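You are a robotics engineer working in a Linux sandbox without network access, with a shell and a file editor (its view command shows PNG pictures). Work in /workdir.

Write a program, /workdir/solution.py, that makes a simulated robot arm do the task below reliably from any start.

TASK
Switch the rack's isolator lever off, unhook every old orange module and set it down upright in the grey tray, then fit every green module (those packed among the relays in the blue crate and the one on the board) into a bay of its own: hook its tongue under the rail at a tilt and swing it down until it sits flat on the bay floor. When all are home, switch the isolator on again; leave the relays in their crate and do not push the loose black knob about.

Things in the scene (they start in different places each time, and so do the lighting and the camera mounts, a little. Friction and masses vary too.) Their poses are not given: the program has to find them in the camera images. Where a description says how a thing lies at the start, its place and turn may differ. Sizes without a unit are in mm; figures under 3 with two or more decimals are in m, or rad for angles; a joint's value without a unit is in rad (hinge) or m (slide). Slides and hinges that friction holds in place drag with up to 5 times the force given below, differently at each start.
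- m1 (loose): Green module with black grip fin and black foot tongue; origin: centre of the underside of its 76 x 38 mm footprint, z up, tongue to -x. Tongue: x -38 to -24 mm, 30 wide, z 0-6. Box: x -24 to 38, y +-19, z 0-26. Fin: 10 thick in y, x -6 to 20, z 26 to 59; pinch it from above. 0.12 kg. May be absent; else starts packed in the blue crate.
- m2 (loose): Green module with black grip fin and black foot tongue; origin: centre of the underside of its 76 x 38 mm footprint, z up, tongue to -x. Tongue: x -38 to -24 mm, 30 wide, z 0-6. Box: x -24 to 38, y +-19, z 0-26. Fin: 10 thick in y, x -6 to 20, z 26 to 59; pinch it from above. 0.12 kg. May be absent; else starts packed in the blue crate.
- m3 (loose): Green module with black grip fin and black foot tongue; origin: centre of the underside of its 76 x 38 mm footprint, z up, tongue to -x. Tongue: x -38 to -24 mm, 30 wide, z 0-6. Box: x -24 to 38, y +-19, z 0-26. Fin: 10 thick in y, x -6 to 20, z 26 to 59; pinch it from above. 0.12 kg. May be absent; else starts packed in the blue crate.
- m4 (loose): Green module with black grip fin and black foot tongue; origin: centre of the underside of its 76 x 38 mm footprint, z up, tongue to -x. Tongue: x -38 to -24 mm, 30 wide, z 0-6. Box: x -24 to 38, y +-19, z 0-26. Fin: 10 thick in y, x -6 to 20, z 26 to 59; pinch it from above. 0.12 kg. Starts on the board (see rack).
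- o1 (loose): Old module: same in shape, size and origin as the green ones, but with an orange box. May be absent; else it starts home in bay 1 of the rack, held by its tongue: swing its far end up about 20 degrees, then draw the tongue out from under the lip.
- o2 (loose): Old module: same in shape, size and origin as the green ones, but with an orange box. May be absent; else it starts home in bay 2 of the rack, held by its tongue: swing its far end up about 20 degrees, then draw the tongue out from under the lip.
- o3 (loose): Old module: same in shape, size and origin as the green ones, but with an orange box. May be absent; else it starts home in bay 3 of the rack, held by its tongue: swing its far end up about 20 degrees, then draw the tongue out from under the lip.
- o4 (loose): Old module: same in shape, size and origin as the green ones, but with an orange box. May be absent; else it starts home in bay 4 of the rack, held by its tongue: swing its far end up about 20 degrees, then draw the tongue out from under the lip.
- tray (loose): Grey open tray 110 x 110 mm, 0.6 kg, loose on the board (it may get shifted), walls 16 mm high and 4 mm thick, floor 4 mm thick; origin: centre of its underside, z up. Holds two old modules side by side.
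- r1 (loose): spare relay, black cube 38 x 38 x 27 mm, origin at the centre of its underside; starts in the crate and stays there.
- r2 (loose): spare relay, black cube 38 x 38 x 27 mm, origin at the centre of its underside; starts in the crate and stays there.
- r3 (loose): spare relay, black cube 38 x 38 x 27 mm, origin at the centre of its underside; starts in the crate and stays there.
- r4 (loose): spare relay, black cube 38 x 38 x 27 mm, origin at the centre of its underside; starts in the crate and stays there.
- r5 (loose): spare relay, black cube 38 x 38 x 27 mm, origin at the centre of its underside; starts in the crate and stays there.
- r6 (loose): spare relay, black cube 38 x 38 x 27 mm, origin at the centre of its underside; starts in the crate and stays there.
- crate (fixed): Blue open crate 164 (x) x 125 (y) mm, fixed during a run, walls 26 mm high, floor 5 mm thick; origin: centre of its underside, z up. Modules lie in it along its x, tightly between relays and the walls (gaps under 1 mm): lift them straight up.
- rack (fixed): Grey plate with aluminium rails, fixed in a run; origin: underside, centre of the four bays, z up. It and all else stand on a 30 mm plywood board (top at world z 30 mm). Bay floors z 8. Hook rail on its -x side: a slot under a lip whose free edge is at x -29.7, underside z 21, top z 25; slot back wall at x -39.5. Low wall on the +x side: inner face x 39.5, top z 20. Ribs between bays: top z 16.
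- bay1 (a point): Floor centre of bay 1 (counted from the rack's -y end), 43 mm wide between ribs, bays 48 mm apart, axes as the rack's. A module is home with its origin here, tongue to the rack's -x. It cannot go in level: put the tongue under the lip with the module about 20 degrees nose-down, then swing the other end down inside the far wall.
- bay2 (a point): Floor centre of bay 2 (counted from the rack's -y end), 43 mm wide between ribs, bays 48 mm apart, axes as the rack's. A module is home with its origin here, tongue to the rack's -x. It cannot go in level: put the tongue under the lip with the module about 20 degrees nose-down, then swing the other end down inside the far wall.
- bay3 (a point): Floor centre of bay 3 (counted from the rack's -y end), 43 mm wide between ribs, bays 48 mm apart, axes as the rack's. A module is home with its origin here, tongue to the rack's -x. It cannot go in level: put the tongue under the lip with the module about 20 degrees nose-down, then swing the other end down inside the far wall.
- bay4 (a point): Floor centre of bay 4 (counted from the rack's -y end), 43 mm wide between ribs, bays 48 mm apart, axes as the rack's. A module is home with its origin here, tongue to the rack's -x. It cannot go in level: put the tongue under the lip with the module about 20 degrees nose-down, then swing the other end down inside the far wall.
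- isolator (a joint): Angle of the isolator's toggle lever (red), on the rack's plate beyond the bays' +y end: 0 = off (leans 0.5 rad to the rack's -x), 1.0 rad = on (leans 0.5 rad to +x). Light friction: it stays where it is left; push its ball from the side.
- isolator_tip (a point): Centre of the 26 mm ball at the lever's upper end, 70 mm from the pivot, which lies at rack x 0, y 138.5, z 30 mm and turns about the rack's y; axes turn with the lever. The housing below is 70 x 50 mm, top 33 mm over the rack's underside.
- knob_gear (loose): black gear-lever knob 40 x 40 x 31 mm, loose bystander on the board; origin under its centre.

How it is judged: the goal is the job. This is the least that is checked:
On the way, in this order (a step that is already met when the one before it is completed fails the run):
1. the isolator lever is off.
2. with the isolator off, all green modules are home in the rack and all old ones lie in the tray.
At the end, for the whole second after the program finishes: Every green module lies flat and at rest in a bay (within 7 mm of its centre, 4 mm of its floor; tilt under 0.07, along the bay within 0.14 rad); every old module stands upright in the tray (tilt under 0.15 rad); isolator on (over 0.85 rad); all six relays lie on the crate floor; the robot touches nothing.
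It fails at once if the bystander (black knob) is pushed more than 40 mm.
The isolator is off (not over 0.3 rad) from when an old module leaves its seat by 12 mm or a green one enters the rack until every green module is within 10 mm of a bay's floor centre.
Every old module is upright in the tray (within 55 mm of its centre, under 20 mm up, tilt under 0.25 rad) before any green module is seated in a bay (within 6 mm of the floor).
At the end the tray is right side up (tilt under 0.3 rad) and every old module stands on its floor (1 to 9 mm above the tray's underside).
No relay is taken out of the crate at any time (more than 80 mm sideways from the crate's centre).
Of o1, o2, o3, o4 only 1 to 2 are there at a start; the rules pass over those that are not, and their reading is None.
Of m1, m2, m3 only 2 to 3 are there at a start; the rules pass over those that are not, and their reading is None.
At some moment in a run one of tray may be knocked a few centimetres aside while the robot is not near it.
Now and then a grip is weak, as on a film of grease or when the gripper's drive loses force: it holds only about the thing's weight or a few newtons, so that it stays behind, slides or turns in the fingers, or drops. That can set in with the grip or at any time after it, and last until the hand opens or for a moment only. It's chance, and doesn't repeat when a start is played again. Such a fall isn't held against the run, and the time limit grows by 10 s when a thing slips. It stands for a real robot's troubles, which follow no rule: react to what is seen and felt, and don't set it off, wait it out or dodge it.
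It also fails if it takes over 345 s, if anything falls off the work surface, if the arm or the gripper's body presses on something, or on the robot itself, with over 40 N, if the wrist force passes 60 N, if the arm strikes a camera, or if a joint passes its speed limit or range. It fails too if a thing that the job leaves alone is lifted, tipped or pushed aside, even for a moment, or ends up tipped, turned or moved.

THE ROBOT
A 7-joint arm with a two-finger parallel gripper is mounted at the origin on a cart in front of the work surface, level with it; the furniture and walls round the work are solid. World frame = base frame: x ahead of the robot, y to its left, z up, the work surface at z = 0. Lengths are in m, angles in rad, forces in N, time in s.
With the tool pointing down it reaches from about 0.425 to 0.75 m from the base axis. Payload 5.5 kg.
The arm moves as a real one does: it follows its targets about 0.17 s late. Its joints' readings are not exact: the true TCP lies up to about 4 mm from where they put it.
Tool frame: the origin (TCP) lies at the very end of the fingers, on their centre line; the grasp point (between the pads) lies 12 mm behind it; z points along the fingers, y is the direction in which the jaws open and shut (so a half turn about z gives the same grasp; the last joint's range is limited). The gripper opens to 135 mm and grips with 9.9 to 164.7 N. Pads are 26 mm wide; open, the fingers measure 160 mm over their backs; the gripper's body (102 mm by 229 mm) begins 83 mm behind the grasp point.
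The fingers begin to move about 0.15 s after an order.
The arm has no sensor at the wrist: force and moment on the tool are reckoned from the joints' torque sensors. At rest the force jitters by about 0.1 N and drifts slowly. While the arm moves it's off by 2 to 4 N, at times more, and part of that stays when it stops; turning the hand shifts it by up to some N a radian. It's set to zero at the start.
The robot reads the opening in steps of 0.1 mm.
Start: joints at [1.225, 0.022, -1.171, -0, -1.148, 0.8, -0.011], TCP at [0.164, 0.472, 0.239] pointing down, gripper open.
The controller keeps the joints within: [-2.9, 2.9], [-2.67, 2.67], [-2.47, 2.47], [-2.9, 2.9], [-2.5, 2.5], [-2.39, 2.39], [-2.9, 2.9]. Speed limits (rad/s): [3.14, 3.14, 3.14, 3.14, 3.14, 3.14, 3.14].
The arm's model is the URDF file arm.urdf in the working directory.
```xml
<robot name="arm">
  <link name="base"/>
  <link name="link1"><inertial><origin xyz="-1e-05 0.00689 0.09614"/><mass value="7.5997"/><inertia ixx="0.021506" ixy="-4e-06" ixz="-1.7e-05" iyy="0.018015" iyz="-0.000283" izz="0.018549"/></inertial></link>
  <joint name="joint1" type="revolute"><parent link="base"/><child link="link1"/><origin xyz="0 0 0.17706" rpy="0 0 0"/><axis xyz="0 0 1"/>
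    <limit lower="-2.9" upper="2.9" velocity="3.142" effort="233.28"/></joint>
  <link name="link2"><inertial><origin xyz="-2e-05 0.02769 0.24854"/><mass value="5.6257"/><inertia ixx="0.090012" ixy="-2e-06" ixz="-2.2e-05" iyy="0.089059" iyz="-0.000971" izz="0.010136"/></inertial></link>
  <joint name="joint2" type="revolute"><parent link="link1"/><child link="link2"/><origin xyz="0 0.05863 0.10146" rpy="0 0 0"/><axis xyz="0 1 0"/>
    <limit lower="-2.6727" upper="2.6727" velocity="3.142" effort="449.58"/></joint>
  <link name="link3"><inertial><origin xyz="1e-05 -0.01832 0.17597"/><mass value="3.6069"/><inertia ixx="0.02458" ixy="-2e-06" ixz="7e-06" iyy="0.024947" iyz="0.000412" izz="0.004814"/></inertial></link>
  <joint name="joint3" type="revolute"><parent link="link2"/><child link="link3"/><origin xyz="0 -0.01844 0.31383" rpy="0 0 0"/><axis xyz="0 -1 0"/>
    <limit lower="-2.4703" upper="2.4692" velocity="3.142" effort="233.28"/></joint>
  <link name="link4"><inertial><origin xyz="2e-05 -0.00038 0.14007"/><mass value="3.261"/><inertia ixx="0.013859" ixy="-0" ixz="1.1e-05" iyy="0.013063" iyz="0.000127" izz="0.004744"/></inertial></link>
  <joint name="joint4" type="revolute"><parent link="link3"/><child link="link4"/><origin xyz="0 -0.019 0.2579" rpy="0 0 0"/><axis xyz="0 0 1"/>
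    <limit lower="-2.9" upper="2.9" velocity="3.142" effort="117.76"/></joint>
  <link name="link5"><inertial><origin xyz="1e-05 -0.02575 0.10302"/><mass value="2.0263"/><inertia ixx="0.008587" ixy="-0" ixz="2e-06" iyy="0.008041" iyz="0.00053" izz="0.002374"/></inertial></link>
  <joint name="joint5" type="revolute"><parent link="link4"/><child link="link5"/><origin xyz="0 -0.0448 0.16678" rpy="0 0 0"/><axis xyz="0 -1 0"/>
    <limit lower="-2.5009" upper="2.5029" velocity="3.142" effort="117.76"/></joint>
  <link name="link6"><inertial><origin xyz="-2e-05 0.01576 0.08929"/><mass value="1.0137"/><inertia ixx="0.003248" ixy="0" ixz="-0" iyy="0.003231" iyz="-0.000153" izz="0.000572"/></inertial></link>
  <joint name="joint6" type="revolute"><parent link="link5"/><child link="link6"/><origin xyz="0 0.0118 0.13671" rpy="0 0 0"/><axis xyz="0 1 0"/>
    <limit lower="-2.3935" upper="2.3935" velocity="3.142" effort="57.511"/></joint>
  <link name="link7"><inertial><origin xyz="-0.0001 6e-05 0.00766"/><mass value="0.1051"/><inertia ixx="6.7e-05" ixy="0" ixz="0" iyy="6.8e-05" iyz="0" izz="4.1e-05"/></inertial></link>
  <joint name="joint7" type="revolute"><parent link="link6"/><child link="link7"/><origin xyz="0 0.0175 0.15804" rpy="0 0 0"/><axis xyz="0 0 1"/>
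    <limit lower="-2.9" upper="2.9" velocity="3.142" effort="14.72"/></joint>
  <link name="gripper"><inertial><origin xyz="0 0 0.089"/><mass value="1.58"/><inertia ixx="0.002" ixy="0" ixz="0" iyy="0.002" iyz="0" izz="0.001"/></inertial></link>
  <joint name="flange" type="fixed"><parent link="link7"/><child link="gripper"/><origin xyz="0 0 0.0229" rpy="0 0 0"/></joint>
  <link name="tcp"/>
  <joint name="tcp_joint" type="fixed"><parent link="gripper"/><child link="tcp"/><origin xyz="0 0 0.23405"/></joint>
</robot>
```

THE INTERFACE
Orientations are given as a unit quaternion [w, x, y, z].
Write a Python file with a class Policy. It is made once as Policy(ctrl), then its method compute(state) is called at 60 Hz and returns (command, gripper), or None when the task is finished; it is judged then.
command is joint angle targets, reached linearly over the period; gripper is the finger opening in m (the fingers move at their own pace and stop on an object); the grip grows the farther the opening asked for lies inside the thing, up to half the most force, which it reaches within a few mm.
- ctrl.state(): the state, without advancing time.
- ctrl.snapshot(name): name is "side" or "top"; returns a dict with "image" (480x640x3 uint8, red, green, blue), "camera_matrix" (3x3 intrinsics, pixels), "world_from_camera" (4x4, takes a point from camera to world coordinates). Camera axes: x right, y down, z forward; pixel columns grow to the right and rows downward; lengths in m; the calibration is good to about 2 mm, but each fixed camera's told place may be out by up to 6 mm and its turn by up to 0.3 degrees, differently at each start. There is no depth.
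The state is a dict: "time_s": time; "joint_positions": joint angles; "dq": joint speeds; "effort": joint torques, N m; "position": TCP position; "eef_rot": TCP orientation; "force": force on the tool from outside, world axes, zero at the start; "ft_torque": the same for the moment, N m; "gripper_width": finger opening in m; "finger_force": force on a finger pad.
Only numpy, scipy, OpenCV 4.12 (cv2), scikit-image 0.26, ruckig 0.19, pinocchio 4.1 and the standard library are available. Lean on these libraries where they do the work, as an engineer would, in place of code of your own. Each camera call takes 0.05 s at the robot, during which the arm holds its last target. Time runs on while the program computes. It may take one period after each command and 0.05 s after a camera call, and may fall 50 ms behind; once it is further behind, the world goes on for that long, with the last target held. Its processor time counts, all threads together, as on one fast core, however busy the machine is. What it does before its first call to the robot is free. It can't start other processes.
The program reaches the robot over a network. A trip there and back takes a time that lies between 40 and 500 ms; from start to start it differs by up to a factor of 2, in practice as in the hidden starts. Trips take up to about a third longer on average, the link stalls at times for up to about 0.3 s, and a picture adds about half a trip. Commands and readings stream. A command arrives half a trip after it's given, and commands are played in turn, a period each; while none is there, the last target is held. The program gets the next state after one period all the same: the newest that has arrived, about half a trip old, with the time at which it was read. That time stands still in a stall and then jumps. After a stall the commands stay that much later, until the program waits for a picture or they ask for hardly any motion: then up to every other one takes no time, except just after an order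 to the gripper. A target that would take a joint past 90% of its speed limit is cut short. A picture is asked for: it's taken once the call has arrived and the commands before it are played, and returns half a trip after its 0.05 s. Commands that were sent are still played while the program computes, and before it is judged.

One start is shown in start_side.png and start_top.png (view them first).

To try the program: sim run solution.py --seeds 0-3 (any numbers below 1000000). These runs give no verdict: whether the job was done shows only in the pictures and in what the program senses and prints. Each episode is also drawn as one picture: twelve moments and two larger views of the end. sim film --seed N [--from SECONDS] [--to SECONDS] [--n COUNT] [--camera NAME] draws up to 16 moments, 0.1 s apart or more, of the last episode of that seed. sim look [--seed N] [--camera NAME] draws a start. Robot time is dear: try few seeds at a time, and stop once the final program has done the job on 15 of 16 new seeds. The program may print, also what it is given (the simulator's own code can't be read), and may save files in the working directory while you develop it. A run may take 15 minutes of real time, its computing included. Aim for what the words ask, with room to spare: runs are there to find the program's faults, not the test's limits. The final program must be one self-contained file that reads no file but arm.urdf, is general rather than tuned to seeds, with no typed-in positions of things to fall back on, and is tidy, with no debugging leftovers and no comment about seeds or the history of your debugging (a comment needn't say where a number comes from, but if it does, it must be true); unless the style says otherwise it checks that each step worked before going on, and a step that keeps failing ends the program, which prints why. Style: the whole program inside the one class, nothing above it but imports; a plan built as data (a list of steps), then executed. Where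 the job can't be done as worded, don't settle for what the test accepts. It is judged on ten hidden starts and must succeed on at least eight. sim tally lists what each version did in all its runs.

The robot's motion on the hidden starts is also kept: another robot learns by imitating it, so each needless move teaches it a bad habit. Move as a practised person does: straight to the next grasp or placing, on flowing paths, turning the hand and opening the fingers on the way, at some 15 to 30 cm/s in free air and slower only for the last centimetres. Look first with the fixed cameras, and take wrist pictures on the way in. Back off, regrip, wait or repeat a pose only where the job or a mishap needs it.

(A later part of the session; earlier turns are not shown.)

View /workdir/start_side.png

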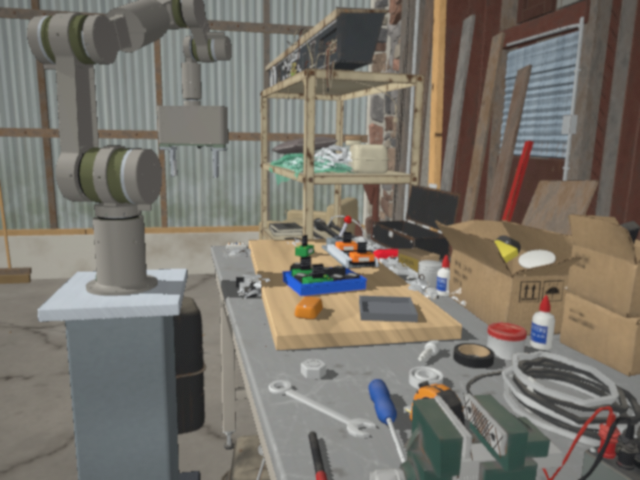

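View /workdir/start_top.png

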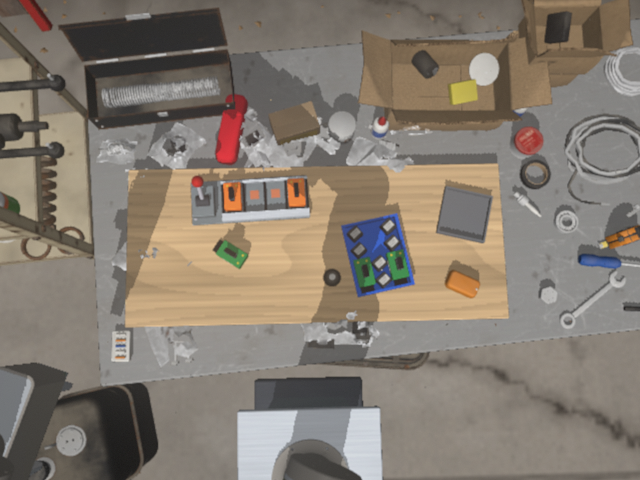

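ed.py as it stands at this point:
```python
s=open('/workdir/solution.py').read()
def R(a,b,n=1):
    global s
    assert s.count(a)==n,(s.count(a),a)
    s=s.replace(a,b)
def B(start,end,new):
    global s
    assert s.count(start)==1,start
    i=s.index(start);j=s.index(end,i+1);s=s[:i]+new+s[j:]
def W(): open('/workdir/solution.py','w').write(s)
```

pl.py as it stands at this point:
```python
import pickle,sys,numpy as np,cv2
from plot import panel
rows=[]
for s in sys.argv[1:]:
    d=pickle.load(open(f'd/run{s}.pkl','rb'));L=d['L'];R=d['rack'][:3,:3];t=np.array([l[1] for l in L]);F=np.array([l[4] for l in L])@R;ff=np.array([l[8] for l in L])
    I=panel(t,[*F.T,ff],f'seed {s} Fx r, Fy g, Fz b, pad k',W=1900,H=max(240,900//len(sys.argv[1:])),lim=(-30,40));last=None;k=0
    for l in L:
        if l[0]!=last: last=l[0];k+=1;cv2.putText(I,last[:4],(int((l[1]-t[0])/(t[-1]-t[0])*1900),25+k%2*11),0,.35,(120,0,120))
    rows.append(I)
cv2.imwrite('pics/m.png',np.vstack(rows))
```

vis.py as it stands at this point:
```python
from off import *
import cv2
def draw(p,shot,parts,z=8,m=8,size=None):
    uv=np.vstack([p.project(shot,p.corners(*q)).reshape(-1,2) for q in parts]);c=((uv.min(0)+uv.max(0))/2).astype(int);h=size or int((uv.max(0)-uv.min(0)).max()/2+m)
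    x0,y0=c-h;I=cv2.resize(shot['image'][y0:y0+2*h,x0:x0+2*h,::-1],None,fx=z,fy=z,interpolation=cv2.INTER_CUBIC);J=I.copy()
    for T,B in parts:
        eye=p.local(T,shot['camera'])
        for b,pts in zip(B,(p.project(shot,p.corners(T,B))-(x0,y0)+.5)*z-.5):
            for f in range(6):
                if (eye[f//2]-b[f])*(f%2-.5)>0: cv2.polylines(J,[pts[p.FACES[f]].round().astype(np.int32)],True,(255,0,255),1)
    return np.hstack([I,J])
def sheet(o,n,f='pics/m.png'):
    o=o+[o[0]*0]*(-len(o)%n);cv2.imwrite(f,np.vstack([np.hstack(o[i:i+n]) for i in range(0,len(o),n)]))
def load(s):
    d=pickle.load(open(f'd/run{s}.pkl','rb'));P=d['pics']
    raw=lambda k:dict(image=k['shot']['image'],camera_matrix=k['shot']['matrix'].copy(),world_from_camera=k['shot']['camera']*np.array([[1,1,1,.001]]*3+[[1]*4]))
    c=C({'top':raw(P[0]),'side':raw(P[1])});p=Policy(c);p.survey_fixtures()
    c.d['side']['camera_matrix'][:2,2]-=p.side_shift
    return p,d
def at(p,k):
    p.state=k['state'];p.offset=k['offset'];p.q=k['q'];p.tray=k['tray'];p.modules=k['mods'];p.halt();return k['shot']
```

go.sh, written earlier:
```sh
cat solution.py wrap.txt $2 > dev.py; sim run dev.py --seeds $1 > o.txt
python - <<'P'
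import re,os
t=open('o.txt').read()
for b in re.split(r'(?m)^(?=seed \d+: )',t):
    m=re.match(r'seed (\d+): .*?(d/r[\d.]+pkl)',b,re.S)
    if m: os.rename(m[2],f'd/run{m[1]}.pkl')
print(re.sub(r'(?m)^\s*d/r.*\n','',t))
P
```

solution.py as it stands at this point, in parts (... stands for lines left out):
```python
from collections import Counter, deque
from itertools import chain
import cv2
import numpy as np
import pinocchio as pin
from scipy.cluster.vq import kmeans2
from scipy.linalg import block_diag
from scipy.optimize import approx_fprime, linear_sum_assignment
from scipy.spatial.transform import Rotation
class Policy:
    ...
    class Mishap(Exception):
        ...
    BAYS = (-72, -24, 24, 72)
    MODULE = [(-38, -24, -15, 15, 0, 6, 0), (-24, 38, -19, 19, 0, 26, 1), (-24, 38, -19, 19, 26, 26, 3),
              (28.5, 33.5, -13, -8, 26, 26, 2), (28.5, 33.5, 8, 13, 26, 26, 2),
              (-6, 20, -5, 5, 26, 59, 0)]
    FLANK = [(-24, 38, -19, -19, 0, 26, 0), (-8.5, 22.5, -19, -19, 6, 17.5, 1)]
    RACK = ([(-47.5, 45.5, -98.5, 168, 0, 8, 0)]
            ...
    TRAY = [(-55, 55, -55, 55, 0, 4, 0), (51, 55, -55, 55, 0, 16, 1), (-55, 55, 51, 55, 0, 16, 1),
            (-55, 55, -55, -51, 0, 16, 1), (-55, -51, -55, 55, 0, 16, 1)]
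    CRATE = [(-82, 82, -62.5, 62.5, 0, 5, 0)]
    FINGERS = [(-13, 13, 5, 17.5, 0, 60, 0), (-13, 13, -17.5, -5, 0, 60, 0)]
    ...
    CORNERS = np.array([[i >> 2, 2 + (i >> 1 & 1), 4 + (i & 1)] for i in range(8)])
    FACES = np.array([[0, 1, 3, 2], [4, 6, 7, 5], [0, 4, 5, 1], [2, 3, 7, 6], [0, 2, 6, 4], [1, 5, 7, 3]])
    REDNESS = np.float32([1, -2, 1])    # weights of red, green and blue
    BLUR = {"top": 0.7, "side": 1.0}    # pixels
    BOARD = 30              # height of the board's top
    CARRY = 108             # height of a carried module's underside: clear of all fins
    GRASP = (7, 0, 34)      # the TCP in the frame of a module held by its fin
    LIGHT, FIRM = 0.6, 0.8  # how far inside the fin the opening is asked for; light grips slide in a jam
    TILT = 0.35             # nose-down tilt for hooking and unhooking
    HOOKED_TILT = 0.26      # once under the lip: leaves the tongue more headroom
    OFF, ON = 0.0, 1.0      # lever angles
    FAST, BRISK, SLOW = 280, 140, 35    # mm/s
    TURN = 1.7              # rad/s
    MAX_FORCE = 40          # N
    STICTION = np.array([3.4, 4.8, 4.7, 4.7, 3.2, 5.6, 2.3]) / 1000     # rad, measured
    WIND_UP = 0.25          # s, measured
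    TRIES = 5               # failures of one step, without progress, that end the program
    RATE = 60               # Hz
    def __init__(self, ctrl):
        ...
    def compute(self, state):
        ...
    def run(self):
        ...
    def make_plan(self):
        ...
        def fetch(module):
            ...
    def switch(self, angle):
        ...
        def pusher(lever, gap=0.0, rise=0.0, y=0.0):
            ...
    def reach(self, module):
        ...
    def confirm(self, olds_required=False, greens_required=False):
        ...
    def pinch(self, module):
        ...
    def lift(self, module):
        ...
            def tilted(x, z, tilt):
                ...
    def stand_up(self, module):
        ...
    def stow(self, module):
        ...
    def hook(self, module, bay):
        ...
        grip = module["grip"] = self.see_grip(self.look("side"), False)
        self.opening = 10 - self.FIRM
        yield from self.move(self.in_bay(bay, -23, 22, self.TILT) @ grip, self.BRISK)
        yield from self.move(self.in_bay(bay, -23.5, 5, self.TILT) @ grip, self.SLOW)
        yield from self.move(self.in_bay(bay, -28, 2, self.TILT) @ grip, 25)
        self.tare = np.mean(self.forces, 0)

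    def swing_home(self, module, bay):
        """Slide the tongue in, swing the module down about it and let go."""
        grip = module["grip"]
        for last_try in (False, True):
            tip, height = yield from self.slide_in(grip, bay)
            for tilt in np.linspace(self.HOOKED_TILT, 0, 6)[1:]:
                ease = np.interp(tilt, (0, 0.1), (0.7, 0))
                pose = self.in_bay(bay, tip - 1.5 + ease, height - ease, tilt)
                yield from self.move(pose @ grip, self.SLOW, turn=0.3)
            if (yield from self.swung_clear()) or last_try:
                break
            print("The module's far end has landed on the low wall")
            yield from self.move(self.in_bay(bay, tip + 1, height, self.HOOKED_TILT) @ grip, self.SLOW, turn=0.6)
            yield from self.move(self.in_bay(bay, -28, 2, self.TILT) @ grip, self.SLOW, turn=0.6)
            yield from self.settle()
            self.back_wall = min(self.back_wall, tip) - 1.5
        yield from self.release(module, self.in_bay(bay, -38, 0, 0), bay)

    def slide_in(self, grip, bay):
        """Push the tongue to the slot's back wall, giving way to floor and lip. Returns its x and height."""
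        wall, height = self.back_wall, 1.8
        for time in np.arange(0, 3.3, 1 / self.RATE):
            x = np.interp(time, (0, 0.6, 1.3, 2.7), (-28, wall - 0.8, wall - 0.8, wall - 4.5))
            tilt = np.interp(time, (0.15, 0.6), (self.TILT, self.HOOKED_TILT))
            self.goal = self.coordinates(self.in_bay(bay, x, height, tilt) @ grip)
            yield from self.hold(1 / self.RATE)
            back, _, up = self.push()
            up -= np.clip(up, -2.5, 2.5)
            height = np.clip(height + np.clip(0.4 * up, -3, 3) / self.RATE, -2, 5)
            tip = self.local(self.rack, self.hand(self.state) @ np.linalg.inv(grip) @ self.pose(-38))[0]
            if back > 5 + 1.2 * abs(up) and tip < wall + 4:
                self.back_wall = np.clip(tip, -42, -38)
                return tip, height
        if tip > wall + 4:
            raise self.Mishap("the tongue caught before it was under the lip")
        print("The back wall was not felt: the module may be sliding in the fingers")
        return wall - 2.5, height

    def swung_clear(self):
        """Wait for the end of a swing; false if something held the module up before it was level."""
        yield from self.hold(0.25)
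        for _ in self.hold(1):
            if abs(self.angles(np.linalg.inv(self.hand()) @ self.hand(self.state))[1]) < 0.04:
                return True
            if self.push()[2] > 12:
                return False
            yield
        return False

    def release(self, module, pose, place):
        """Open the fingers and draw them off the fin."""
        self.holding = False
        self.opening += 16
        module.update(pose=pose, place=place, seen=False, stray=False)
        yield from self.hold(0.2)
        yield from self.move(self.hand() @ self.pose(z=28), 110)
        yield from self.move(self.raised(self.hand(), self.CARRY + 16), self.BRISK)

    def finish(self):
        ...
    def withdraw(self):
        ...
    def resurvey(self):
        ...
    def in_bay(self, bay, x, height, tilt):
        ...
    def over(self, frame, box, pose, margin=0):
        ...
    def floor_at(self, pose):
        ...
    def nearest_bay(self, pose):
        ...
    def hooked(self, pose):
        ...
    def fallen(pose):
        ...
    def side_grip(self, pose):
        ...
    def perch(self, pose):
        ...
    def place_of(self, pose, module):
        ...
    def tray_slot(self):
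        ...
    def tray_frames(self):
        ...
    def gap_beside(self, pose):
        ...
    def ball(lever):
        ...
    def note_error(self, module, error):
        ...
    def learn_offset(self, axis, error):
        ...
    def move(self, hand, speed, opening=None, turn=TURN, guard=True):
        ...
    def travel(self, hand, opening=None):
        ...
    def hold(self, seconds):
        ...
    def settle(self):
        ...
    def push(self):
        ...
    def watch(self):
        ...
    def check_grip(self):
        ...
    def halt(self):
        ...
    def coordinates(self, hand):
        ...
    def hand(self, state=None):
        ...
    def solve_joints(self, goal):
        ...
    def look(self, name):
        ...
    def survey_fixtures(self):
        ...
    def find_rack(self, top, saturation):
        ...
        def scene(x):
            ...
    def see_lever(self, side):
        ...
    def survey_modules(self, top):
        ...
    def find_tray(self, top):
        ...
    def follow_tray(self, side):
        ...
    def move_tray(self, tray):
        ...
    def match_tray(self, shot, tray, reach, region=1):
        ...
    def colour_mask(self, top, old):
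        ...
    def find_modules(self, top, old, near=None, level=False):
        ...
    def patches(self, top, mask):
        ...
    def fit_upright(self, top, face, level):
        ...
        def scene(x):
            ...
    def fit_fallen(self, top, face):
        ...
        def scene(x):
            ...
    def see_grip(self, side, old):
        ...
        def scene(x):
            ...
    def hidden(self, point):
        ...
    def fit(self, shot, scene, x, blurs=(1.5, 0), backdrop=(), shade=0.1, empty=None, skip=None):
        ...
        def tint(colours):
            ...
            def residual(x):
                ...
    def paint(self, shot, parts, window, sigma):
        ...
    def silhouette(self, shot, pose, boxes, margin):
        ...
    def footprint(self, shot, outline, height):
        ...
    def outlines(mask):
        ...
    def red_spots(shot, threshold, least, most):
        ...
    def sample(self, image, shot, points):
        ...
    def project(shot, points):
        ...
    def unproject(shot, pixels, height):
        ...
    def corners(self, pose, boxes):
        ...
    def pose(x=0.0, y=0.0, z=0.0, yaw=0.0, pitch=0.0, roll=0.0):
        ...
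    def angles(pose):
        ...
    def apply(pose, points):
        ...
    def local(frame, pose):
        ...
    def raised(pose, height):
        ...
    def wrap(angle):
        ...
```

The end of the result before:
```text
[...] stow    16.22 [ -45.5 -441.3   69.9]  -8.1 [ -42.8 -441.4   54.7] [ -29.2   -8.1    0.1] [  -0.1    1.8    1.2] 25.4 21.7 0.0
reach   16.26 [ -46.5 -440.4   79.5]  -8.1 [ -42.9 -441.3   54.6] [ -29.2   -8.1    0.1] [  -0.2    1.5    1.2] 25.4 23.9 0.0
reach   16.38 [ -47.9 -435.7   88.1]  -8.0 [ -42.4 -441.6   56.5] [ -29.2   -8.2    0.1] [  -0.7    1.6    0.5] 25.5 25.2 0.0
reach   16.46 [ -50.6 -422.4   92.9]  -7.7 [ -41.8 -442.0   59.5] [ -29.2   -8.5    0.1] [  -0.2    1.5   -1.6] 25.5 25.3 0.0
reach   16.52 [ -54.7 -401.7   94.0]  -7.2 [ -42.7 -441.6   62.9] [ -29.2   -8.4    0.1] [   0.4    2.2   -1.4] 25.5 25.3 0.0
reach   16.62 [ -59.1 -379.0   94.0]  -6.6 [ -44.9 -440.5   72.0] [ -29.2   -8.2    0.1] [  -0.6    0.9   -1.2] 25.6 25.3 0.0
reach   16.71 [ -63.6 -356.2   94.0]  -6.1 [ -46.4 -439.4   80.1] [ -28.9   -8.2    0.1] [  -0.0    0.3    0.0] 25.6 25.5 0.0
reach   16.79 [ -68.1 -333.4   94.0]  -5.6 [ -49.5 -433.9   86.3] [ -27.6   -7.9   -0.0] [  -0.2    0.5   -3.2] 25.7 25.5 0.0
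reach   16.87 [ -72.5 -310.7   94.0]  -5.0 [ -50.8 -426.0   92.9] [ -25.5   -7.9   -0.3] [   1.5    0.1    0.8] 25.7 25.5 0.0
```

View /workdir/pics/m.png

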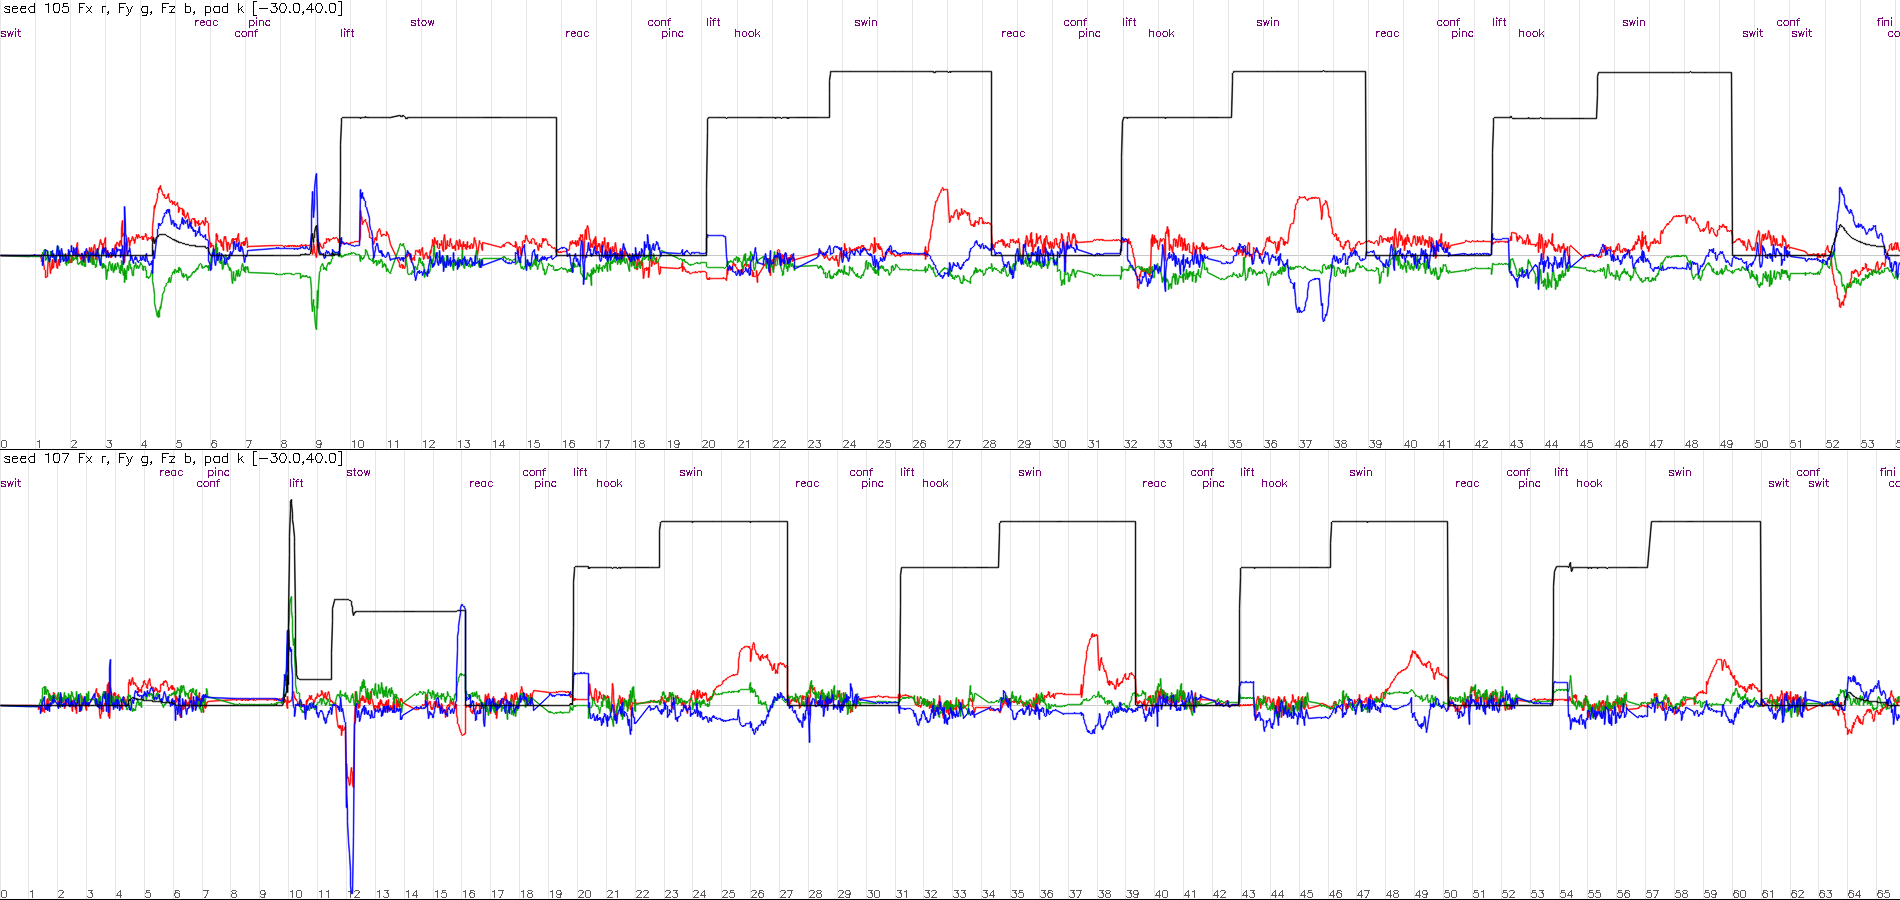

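```bash
cd /workdir && export OMP_NUM_THREADS=1; cp solution.py v15.py; cat > e.py <<'E'
from ed import *
B('''            yield from self.move(tilted(0, 1.5, -pitch), 10)''','''            yield from self.move(tilted(out + 2, 24''','''            course = [self.move(tilted(0, 1.5, -pitch), 10)]
            for tilt in np.linspace(-pitch, self.TILT, 8)[1:]:
                x = np.interp(tilt, (0.17, self.TILT), (0, 3))
                course.append(self.move(tilted(x, 2, tilt), self.SLOW, turn=0.22 + abs(tilt + pitch)))
            for _ in chain(*course, self.move(tilted(out, 2.5, self.TILT), self.SLOW)):
                yield
                if self.state["finger_force"] < 7:      # the tongue would lag and be wrenched against the lip
                    raise self.Mishap("the grip has gone weak")
''')
R('''and tip < wall + 4:''','''and tip < self.UNDER_LIP:''')
R('''        if tip > wall + 4:''','''        if tip > self.UNDER_LIP:''')
R('''    OFF, ON = 0.0''','''    UNDER_LIP = -34         # rack x beyond which the tongue is surely under the lip
    OFF, ON = 0.0''')
R('''                ease = np.interp(tilt, (0, 0.1), (0.7, 0))
''','''                ease = np.interp(tilt, (0, 0.1), (0.7, 0))
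                self.opening = 10 - (self.FIRM if tilt > 0.08 else self.LIGHT)
''')
R('''        grip = module["grip"] = self.see_grip(self.look("side"), False)
        self.opening = 10 - self.FIRM
''','''        grip = module["grip"] = self.see_grip(self.look("side"), False)
''')
R('''        for last_try in (False, True):
''','''        for last_try in (False, True):
            self.opening = 10 - self.FIRM
''')
W()
E
python e.py; awk 'length>120{print FILENAME": "FNR}' solution.py; cat > drop3.txt <<'E'
_Q = Policy
class Policy(_Q):
    t = 0; done = False
    def compute(s, st):
        r = super().compute(st)
        if r is None: return r
        if s.tag == 'lift' and not s.done:
            s.t += 1
            if s.t > 35: return r[0], .0099
        elif s.t: s.done = True
        return r
    def slide_in(s, g, b):
        tip, h = yield from super().slide_in(g, b)
        if b == 2 and not hasattr(s, 'k'):
            s.k = 1; print('  INJECT short tip'); return tip + 6, h
        return tip, h
E
bash go.sh 15 drop3.txt; python pl.py 15
```

View /workdir/pics/m.png

```text
seed 15: ran (115.82 s, 1.38 s of it while the program computed)
  peaks (forces smoothed over 0.04 s; joint_speed as a share of its limit): {'wrist_N': 38.1, 'joint_speed': 0.6}
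  printed:
      offset axis 0: 0.8
      felt [-1.1 -5.9] at [563. 287.]
      offset axis 1: -6.0
    10.0 s, lift: the grip has gone weak
      13.5 place True None [117.7 650.1   8.5] [-0.29  0.01 -0.01]
      13.5 place False None [ -87.4 -127.3   -8. ] [ 1.1 -0.   0. ]
      felt [-0.4 -2.1] at [563. 287.]
      22.4 grip [-4.8  0.   0. ] 0.0
      27.9 place True tray [  1.4 -26.4   4. ] [ 0.01 -0.    0.  ]
      felt [0.1 0.5] at [554. 240.]
    The tray has been knocked aside
      33.7 grip [-3.8 -0.   0.4] -0.0
      38.9 place True tray [ 2.1 20.   4. ] [ 0.04 -0.    0.  ]
      felt [-1.6  1.2] at [428.  36.]
      42.5 grip [-0.7 -0.  -0.3] 0.0
      tip,height [-39.5   1.8] [ 5.1  1.  -1.6]
      49.7 place False 3 [-1.8 -0.3  0.7] [0.01 0.   0.03]
      felt [0.1 2.1] at [ 531. -170.]
      53.5 grip [ 0.8 -0.  -0.1] -0.0
      tip,height [-38.6   1.8] [ 5.8 -0.5 -2.9]
      INJECT short tip
    The module's far end has landed on the low wall
    57.2 s, swing_home: the hand met a force of 40 N
      60.8 place False None [7.7 1.9 5.3] [ 0.01 -0.11  0.06]
      felt [0.4 2.2] at [562. 241.]
      73.0 grip [-0.8  0.  -0.3] -0.0
      tip,height [-38.9   1.8] [ 5.   0.2 -0.4]
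      81.1 place False 2 [-1.8  1.6  0.9] [0.01 0.01 0.04]
      felt [-0. -0.] at [ 606. -212.]
      85.0 grip [ 0.8  0.  -0. ] 0.0
    The back wall was not felt: the module may be sliding in the fingers
      tip,height [-41.4   1.8] [ 4.9  1.6 -1.2]
      94.0 place False 1 [-2.1  0.4  0.9] [0.01 0.01 0.02]
      felt [0.  0.1] at [ 526. -245.]
    95.7 s, hook: there is no module between the fingers
      98.6 place False None [  59.7 -388.1   -3. ] [ 0.14 -0.    0.  ]
      felt [0.  0.1] at [ 526. -245.]
      105.2 grip [0.4 0.  0.1] -0.0
      tip,height [-38.8   1.8] [ 5.2 -0.4 -0.6]
      111.3 place False 0 [-2.1  0.1  0.8] [0.01 0.01 0.03]
      offset axis 0: 1.6
    Done: the green modules are home, the old ones in the tray, the isolator is on
seed 15 drawn, picture: /workdir/pics/film_67_15.png
1 run
```

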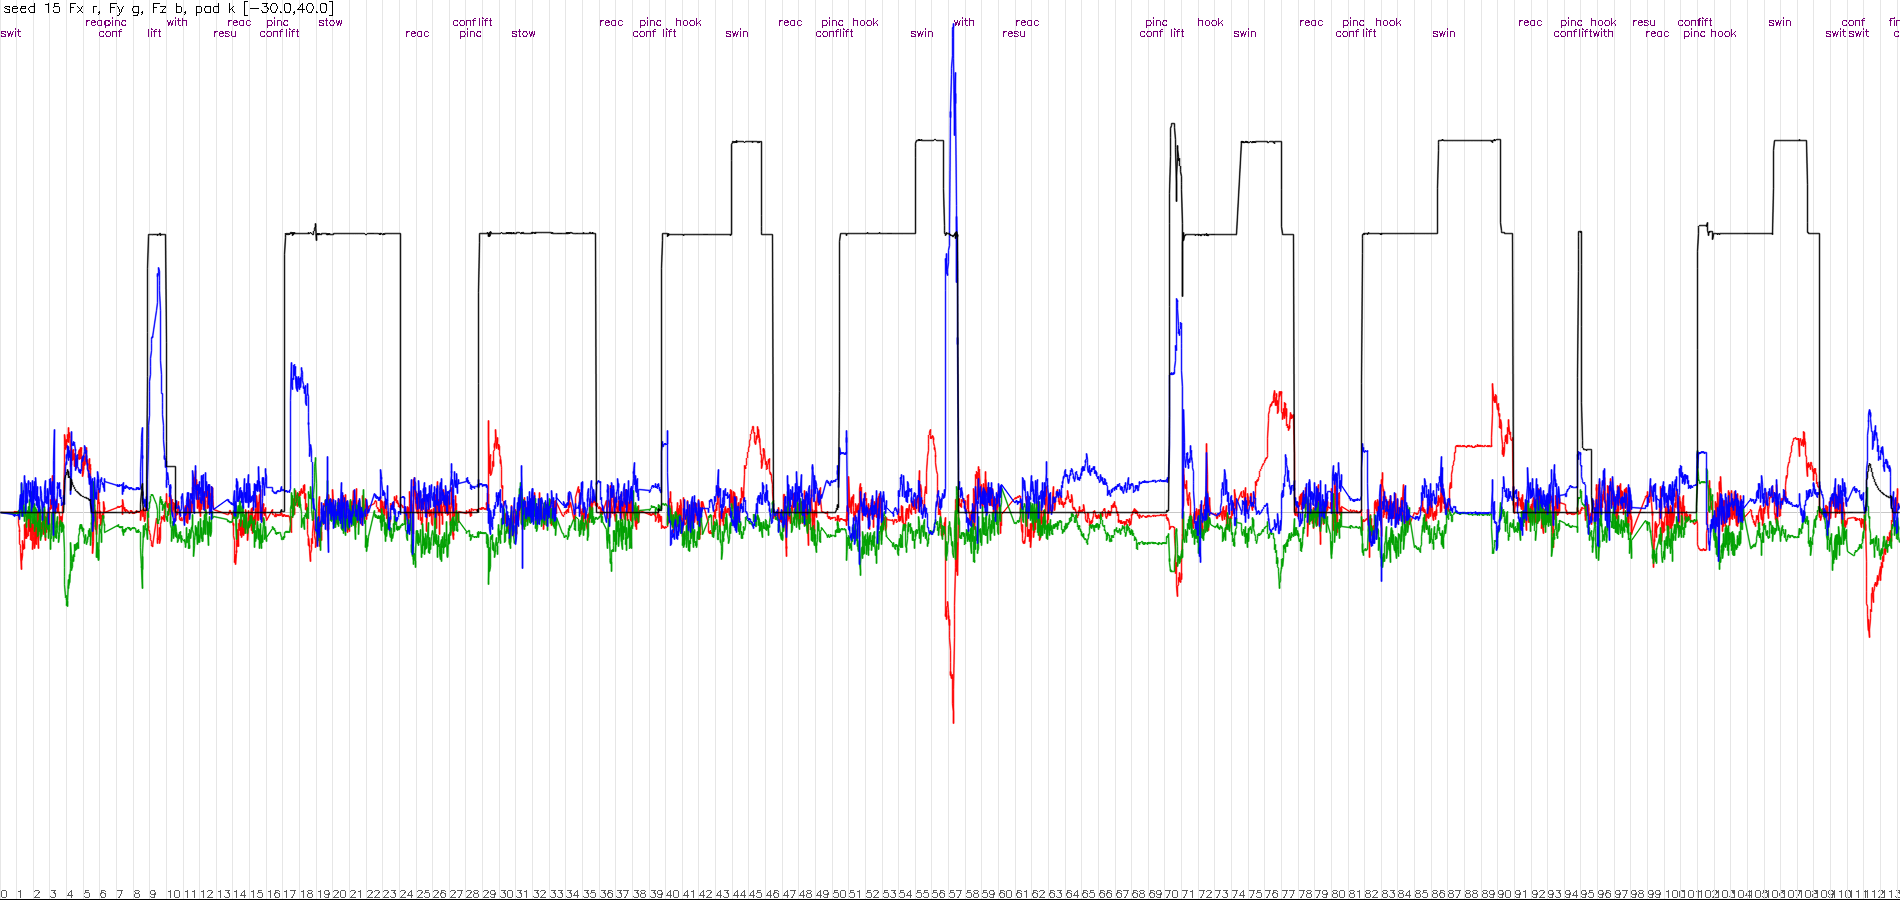

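```bash
cd /workdir && export OMP_NUM_THREADS=1; cat > e.py <<'E'
from ed import *
B('''    def swing_home(self, module, bay):''','''    def slide_in(self''','''    def swing_home(self, module, bay):
        """Slide the tongue in, swing the module down about it and let go."""
        grip = module["grip"]
        self.opening = 10 - self.FIRM
        tip, height = yield from self.slide_in(grip, bay)
        for tilt in np.linspace(self.HOOKED_TILT, 0, 6)[1:]:
            ease = np.interp(tilt, (0, 0.1), (0.7, 0))
            self.opening = 10 - (self.FIRM if tilt > 0.08 else self.LIGHT)
            yield from self.move(self.in_bay(bay, tip - 1.5 + ease, height - ease, tilt) @ grip, self.SLOW, turn=0.3)
        yield from self.hold(0.25)
        for _ in self.hold(1.2):
            if abs(self.angles(np.linalg.inv(self.hand()) @ self.hand(self.state))[1]) < 0.04:
                break
            if self.push()[2] > 12:
                raise self.Mishap("something holds the module's far end up")
            yield
        yield from self.release(module, self.in_bay(bay, -38, 0, 0), bay)

''')
B('''    def swung_clear(self):''','''    def release(self''','')
W()
E
python e.py; awk 'length>120{print FILENAME": "FNR}' solution.py; sed -n 262,395p solution.py; sim run solution.py --seeds 110-114
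```

```text
                raise self.Mishap(f"the fingers stopped {width:.0f} mm apart, so not on the fin")
        self.holding = True
        self.check_grip()

    def lift(self, module):
        """Take the module up, first drawing its tongue out if that is under the lip."""
        hand, grip = self.hand(), module["grip"]
        pose = hand @ np.linalg.inv(grip)
        if self.hooked(pose):
            yaw, pitch, _ = self.angles(pose)
            tip = self.pose(*self.apply(pose, np.array([-38, 0, 0])), yaw)
            out = -22 - self.local(self.rack, tip)[0]

            def tilted(x, z, tilt):
                return tip @ self.pose(x, 0, z, 0, -tilt) @ self.pose(38) @ grip

            course = [self.move(tilted(0, 1.5, -pitch), 10)]
            for tilt in np.linspace(-pitch, self.TILT, 8)[1:]:
                x = np.interp(tilt, (0.17, self.TILT), (0, 3))
                course.append(self.move(tilted(x, 2, tilt), self.SLOW, turn=0.22 + abs(tilt + pitch)))
            for _ in chain(*course, self.move(tilted(out, 2.5, self.TILT), self.SLOW)):
                yield
                if self.state["finger_force"] < 7:      # the tongue would lag and be wrenched against the lip
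                    raise self.Mishap("the grip has gone weak")
            yield from self.move(tilted(out + 2, 24, self.TILT), 70)
            hand = tilted(out, 24, 0.15)
        else:
            yield from self.move(self.pose(z=10) @ hand, 50)
            yield from self.move(self.pose(z=32) @ hand, 90)
        yield from self.move(self.raised(hand, max(self.CARRY + self.GRASP[2], hand[2, 3] + 45)), self.BRISK)

    def stand_up(self, module):
        """Turn a fallen module nearly upright over a free part of the board and let it settle there."""
        grip = module["grip"]
        side = np.sign(grip[1, 2])
        x, y = self.free_spot
        pose = self.pose(x, y, self.BOARD + 10, np.arctan2(y, x) + side * np.pi / 2, 0, side * 0.5)
        yield from self.travel(self.raised(pose, self.CARRY + 10) @ grip)
        yield from self.move(self.pose(z=15) @ pose @ grip, self.BRISK)
        yield from self.move(pose @ grip, self.SLOW)
        yield from self.hold(0.35)
        yield from self.release(module, pose, None)

    def stow(self, module):
        """Set an old module down in the tray, which may have been knocked aside on the way there."""
        yield from self.travel(self.raised(self.tray_slot(), self.CARRY) @ module["grip"])
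        yield from self.hold(0.6)
        side = self.look("side")
        self.follow_tray(side)
        side["camera"][:3, 3] -= self.tray_bias
        slot, grip = self.tray_slot(), self.see_grip(side, True)
        shift = np.linalg.inv(module["grip"]) @ grip
        if abs(shift[0, 3]) < 6 and abs(shift[2, 3]) < 3 and shift[2, 2] > np.cos(0.12):
            grip = module["grip"]
        yield from self.move(self.raised(slot, self.CARRY) @ grip, self.BRISK)
        yield from self.move(slot @ self.pose(z=40) @ grip, self.BRISK)
        yield from self.move(slot @ self.pose(z=14) @ grip, 100)
        yield from self.move(slot @ self.pose(z=1.5) @ grip, self.SLOW)
        yield from self.hold(0.35)
        yield from self.release(module, slot, "tray")

    def hook(self, module, bay):
        """Carry a green module to its bay and put its tongue down in front of the lip."""
        yield from self.travel(self.in_bay(bay, -23, self.CARRY - self.BOARD - 8, self.TILT) @ module["grip"])
        yield from self.hold(0.65)
        grip = module["grip"] = self.see_grip(self.look("side"), False)
        yield from self.move(self.in_bay(bay, -23, 22, self.TILT) @ grip, self.BRISK)
        yield from self.move(self.in_bay(bay, -23.5, 5, self.TILT) @ grip, self.SLOW)
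        yield from self.move(self.in_bay(bay, -28, 2, self.TILT) @ grip, 25)
        self.tare = np.mean(self.forces, 0)

    def swing_home(self, module, bay):
        """Slide the tongue in, swing the module down about it and let go."""
        grip = module["grip"]
        self.opening = 10 - self.FIRM
        tip, height = yield from self.slide_in(grip, bay)
        for tilt in np.linspace(self.HOOKED_TILT, 0, 6)[1:]:
            ease = np.interp(tilt, (0, 0.1), (0.7, 0))
            self.opening = 10 - (self.FIRM if tilt > 0.08 else self.LIGHT)
            yield from self.move(self.in_bay(bay, tip - 1.5 + ease, height - ease, tilt) @ grip, self.SLOW, turn=0.3)
        yield from self.hold(0.25)
        for _ in self.hold(1.2):
            if abs(self.angles(np.linalg.inv(self.hand()) @ self.hand(self.state))[1]) < 0.04:
                break
            if self.push()[2] > 12:
                raise self.Mishap("something holds the module's far end up")
            yield
        yield from self.release(module, self.in_bay(bay, -38, 0, 0), bay)

    def slide_in(self, grip, bay):
        """Push the tongue to the slot's back wall, giving way to floor and lip. Returns its x and height."""
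        wall, height = self.back_wall, 1.8
        for time in np.arange(0, 3.3, 1 / self.RATE):
            x = np.interp(time, (0, 0.6, 1.3, 2.7), (-28, wall - 0.8, wall - 0.8, wall - 4.5))
            tilt = np.interp(time, (0.15, 0.6), (self.TILT, self.HOOKED_TILT))
            self.goal = self.coordinates(self.in_bay(bay, x, height, tilt) @ grip)
            yield from self.hold(1 / self.RATE)
            back, _, up = self.push()
            up -= np.clip(up, -2.5, 2.5)
            height = np.clip(height + np.clip(0.4 * up, -3, 3) / self.RATE, -2, 5)
            tip = self.local(self.rack, self.hand(self.state) @ np.linalg.inv(grip) @ self.pose(-38))[0]
            if back > 5 + 1.2 * abs(up) and tip < self.UNDER_LIP:
                self.back_wall = np.clip(tip, -42, -38)
                return tip, height
        if tip > self.UNDER_LIP:
            raise self.Mishap("the tongue caught before it was under the lip")
        print("The back wall was not felt: the module may be sliding in the fingers")
        return wall - 2.5, height

    def release(self, module, pose, place):
        """Open the fingers and draw them off the fin."""
        self.holding = False
        self.opening += 16
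        module.update(pose=pose, place=place, seen=False, stray=False)
        yield from self.hold(0.2)
        yield from self.move(self.hand() @ self.pose(z=28), 110)
        yield from self.move(self.raised(self.hand(), self.CARRY + 16), self.BRISK)

    def finish(self):
        """Take the hand clear of the lever and see that it is on."""
        yield from self.move(self.pose(z=45) @ self.hand(), self.BRISK)
        yield from self.confirm()

    def withdraw(self):
        """Take the hand up and out of the top camera's way."""
        if self.opening < 20 or self.holding:
            self.opening += 16
            yield from self.move(self.pose(z=2) @ self.hand(), 6, guard=False)
        self.holding = False
        yield from self.move(self.raised(self.hand(), 175), self.BRISK, guard=False)
        bearing = np.copysign(1.1, self.goal[1])
        yield from self.move(self.pose(450 * np.cos(bearing), 450 * np.sin(bearing), 190, bearing * 0.8), self.FAST)
        yield from self.hold(0.5)

seed 110: ran (80.51 s, 1.04 s of it while the program computed)
  peaks (forces smoothed over 0.04 s; joint_speed as a share of its limit): {'wrist_N': 15.98, 'joint_speed': 0.76}
  printed:
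    35.9 s, swing_home: something holds the module's far end up
    Done: the green modules are home, the old ones in the tray, the isolator is on
seed 111: ran (71.77 s, 0.64 s of it while the program computed)
  peaks (forces smoothed over 0.04 s; joint_speed as a share of its limit): {'wrist_N': 15.0, 'joint_speed': 0.75}
  printed:
    61.3 s, switch: a module is not where it was put
    Done: the green modules are home, the old ones in the tray, the isolator is on
seed 112: ran (76.73 s, 0.77 s of it while the program computed)
  peaks (forces smoothed over 0.04 s; joint_speed as a share of its limit): {'wrist_N': 9.69, 'joint_speed': 0.73}
  printed:
    Done: the green modules are home, the old ones in the tray, the isolator is on
seed 113: ran (78.28 s, 0.79 s of it while the program computed)
  peaks (forces smoothed over 0.04 s; joint_speed as a share of its limit): {'wrist_N': 13.02, 'joint_speed': 0.56}
  printed:
    Done: the green modules are home, the old ones in the tray, the isolator is on
seed 114: ran (59.0 s, 0.33 s of it while the program computed)
  peaks (forces smoothed over 0.04 s; joint_speed as a share of its limit): {'wrist_N': 20.45, 'joint_speed': 0.76}
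  printed:
    Done: the green modules are home, the old ones in the tray, the isolator is on
seed 110 drawn, picture: /workdir/pics/film_72_110.png
seed 111 drawn, picture: /workdir/pics/film_72_111.png
seed 112 drawn, picture: /workdir/pics/film_72_112.png
seed 113 drawn, picture: /workdir/pics/film_72_113.png
seed 114 drawn, picture: /workdir/pics/film_72_114.png
5 run
```

```bash
cd /workdir && export OMP_NUM_THREADS=1; cp pics/film_72_* keep/; bash go.sh 111; cat > t14.py <<'E'
from vis import *
p,d=load(111);ks=[k for k in d['pics'] if k['name']=='top'][-2:];o=[]
for k in ks:
    sh=at(p,k);m=[m for m in p.modules if not m['seen']]
    F=[T for q in m for T in p.find_modules(sh,q['old'],q['pose'])]
    o.append(draw(p,sh,[(T,p.MODULE) for T in F] or [(p.in_bay(0,-38,0,0),p.MODULE)],z=8,size=40))
sheet(o,1)
E
python t14.py
```

View /workdir/pics/m.png

```text
seed 111: ran (72.72 s, 0.74 s of it while the program computed)
  peaks (forces smoothed over 0.04 s; joint_speed as a share of its limit): {'wrist_N': 16.68, 'joint_speed': 0.75}
  printed:
      offset axis 0: -2.4
      felt [-0.3  4.8] at [535.   6.]
      offset axis 1: 4.8
      14.4 grip [-0.6  0.  -2.1] -0.0
      19.1 place True tray [-1.9 -0.6  4. ] [ 0.01 -0.    0.  ]
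      felt [0. 0.] at [439. -22.]
      23.1 grip [-0.4 -0.  -0.8] 0.0
      tip,height [-38.4   1.8] [ 5.9  1.  -2.1]
      30.0 place False 3 [-1.   0.9  2.2] [-0.   -0.04  0.04]
      felt [ 0.3 -1.5] at [ 523. -175.]
      33.7 grip [-3.5 -0.  -1.2] 0.0
      tip,height [-38.4   1.8] [ 5.1  0.1 -0.6]
      40.9 place False 2 [-1.5  0.3  1.5] [ 0.   -0.03  0.02]
      felt [-0.1  0.6] at [ 608. -201.]
      44.5 grip [-1.3  0.  -1.4] 0.0
      tip,height [-38.9   1.8] [ 5.3  1.3 -0.5]
      52.0 place False 1 [-1.1 -0.9  1.8] [ 0.   -0.04 -0.01]
      felt [-0.   0.2] at [ 539. -252.]
      55.6 grip [-2.8 -0.  -2. ] -0.0
      tip,height [-38.    1.8] [ 5.  -1.2 -1.3]
      62.0 place False None [-0.   1.9  6.5] [ 0.   -0.14  0.06]
    62.0 s, switch: a module is not where it was put
      offset axis 0: 1.5
    Done: the green modules are home, the old ones in the tray, the isolator is on
seed 111 drawn, picture: /workdir/pics/film_73_111.png
1 run
```

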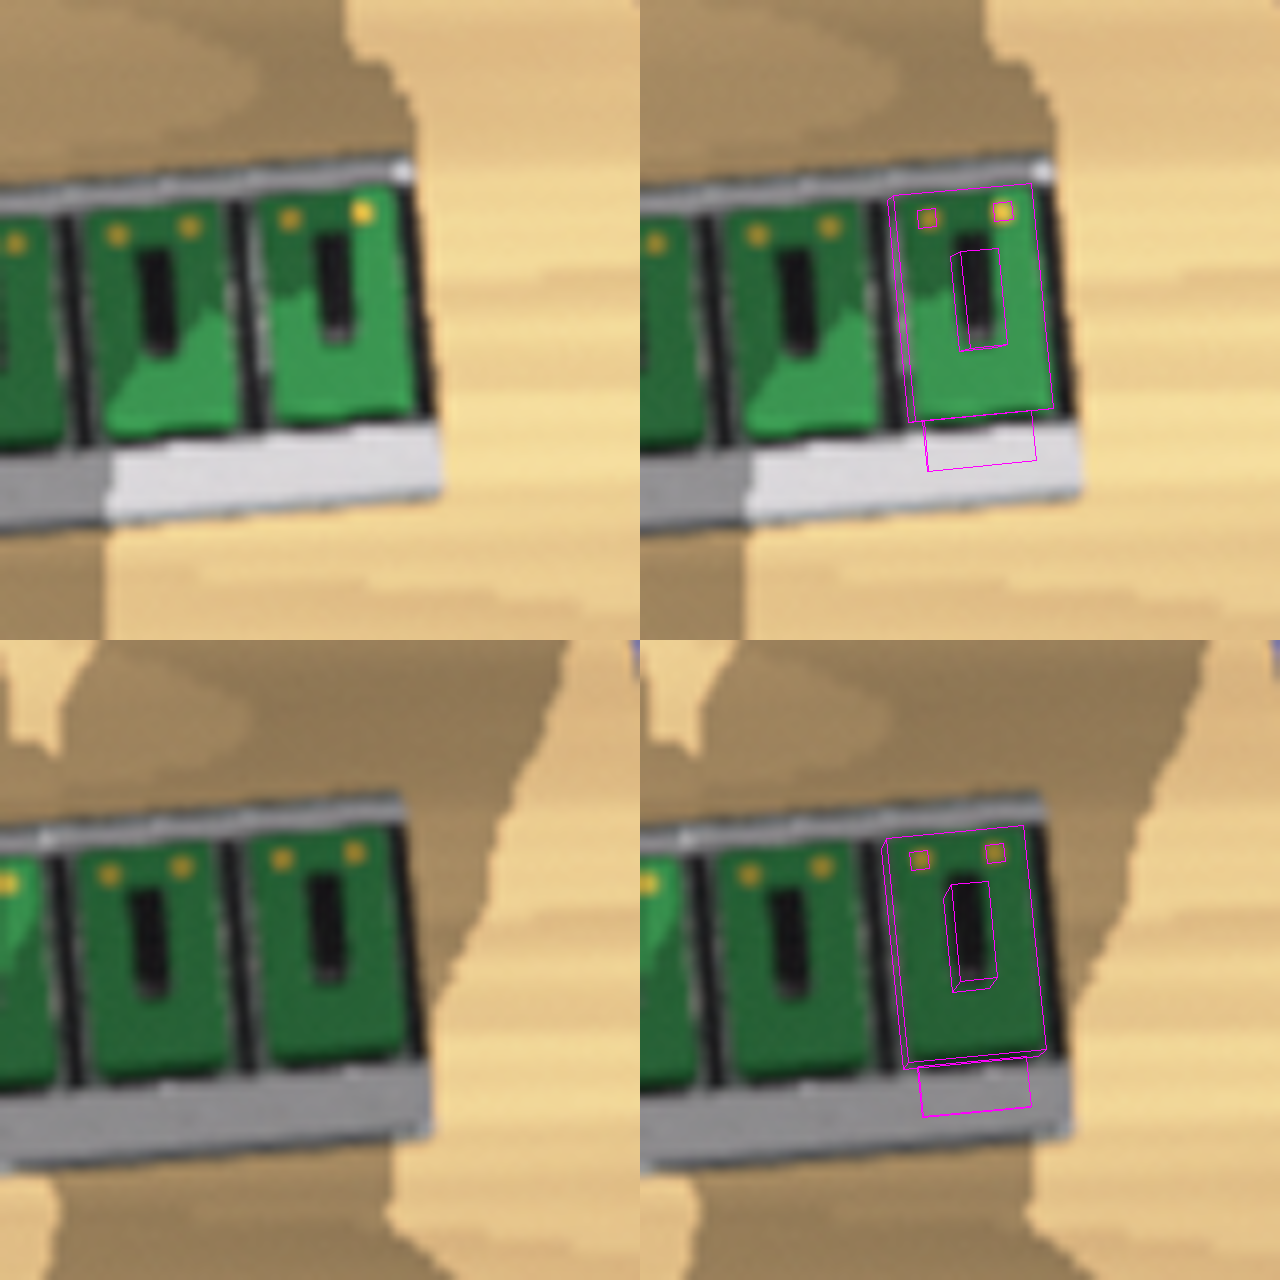

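```bash
cd /workdir && export OMP_NUM_THREADS=1; cp solution.py v17.py; cat > t15.py <<'E'
from vis import *
out=[];bad=[]
for s in (111,107,105,9,12,13,14,8,10,11,15):
    p,d=load(s)
    for k in d['pics']:
        if k['name']!='top' or k['tag'] not in('confirm','resurvey'): continue
        sh=at(p,k)
        for m in p.modules:
            if not m['old'] and not m['seen'] and not p.hidden(m['pose'][:3,3]):
                for T in p.find_modules(sh,False,m['pose']):
                    e=np.linalg.inv(p.in_bay(p.nearest_bay(T),-38,0,0))@T;r=np.r_[e[:2,3],p.angles(e)]
                    if s==15 and 58<k['state']['time_s']<62: print('landed',r)
                    else: out.append(r)
out=np.array(out);np.set_printoptions(precision=3);print(len(out));print('mean',out.mean(0));print('std',out.std(0));print('min',out.min(0));print('max',out.max(0))
E
python t15.py; cat > e.py <<'E'
from ed import *
R('''        boxes, backdrop = (self.MODULE[1:], [(self.rack, self.RACK)]) if in_rack else (self.MODULE, [])
''','''        backdrop = [(self.rack, self.RACK)] if in_rack else []
        lip = [(self.rack, self.LIP)] if self.hooked(rough) else []
''')
R('''*np.divide(x[2:], 40)), boxes)]''','''*np.divide(x[2:], 40)), self.MODULE), *lip]''')
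R('''    TRAY = [''','''    LIP = [(-47.5, -29.7, -98.5, 98.5, 21, 25, 0)]
    TRAY = [''')
R('''        lip = [(self.rack, self.LIP)] if self.hooked(rough) else []''','''        lip = [(self.rack @ self.pose(y=self.local(self.rack, rough)[1]), self.LIP)] if self.hooked(rough) else []''')
R('(-47.5, -29.7, -98.5, 98.5, 21, 25, 0)','(-47.5, -29.7, -24, 24, 21, 25, 0)')
W()
E
python e.py; python t15.py
```

```text
Traceback (most recent call last):
  File "/workdir/t15.py", line 10, in <module>
    for T in p.find_modules(sh,False,m['pose']):
             ~~~~~~~~~~~~~~^^^^^^^^^^^^^^^^^^^^
  File "/workdir/solution.py", line 770, in find_modules
    if module["secure"] and module["old"] == old:
       ~~~~~~^^^^^^^^^^
KeyError: 'secure'
Traceback (most recent call last):
  File "/workdir/t15.py", line 10, in <module>
    for T in p.find_modules(sh,False,m['pose']):
             ~~~~~~~~~~~~~~^^^^^^^^^^^^^^^^^^^^
  File "/workdir/solution.py", line 771, in find_modules
    if module["secure"] and module["old"] == old:
       ~~~~~~^^^^^^^^^^
KeyError: 'secure'
```

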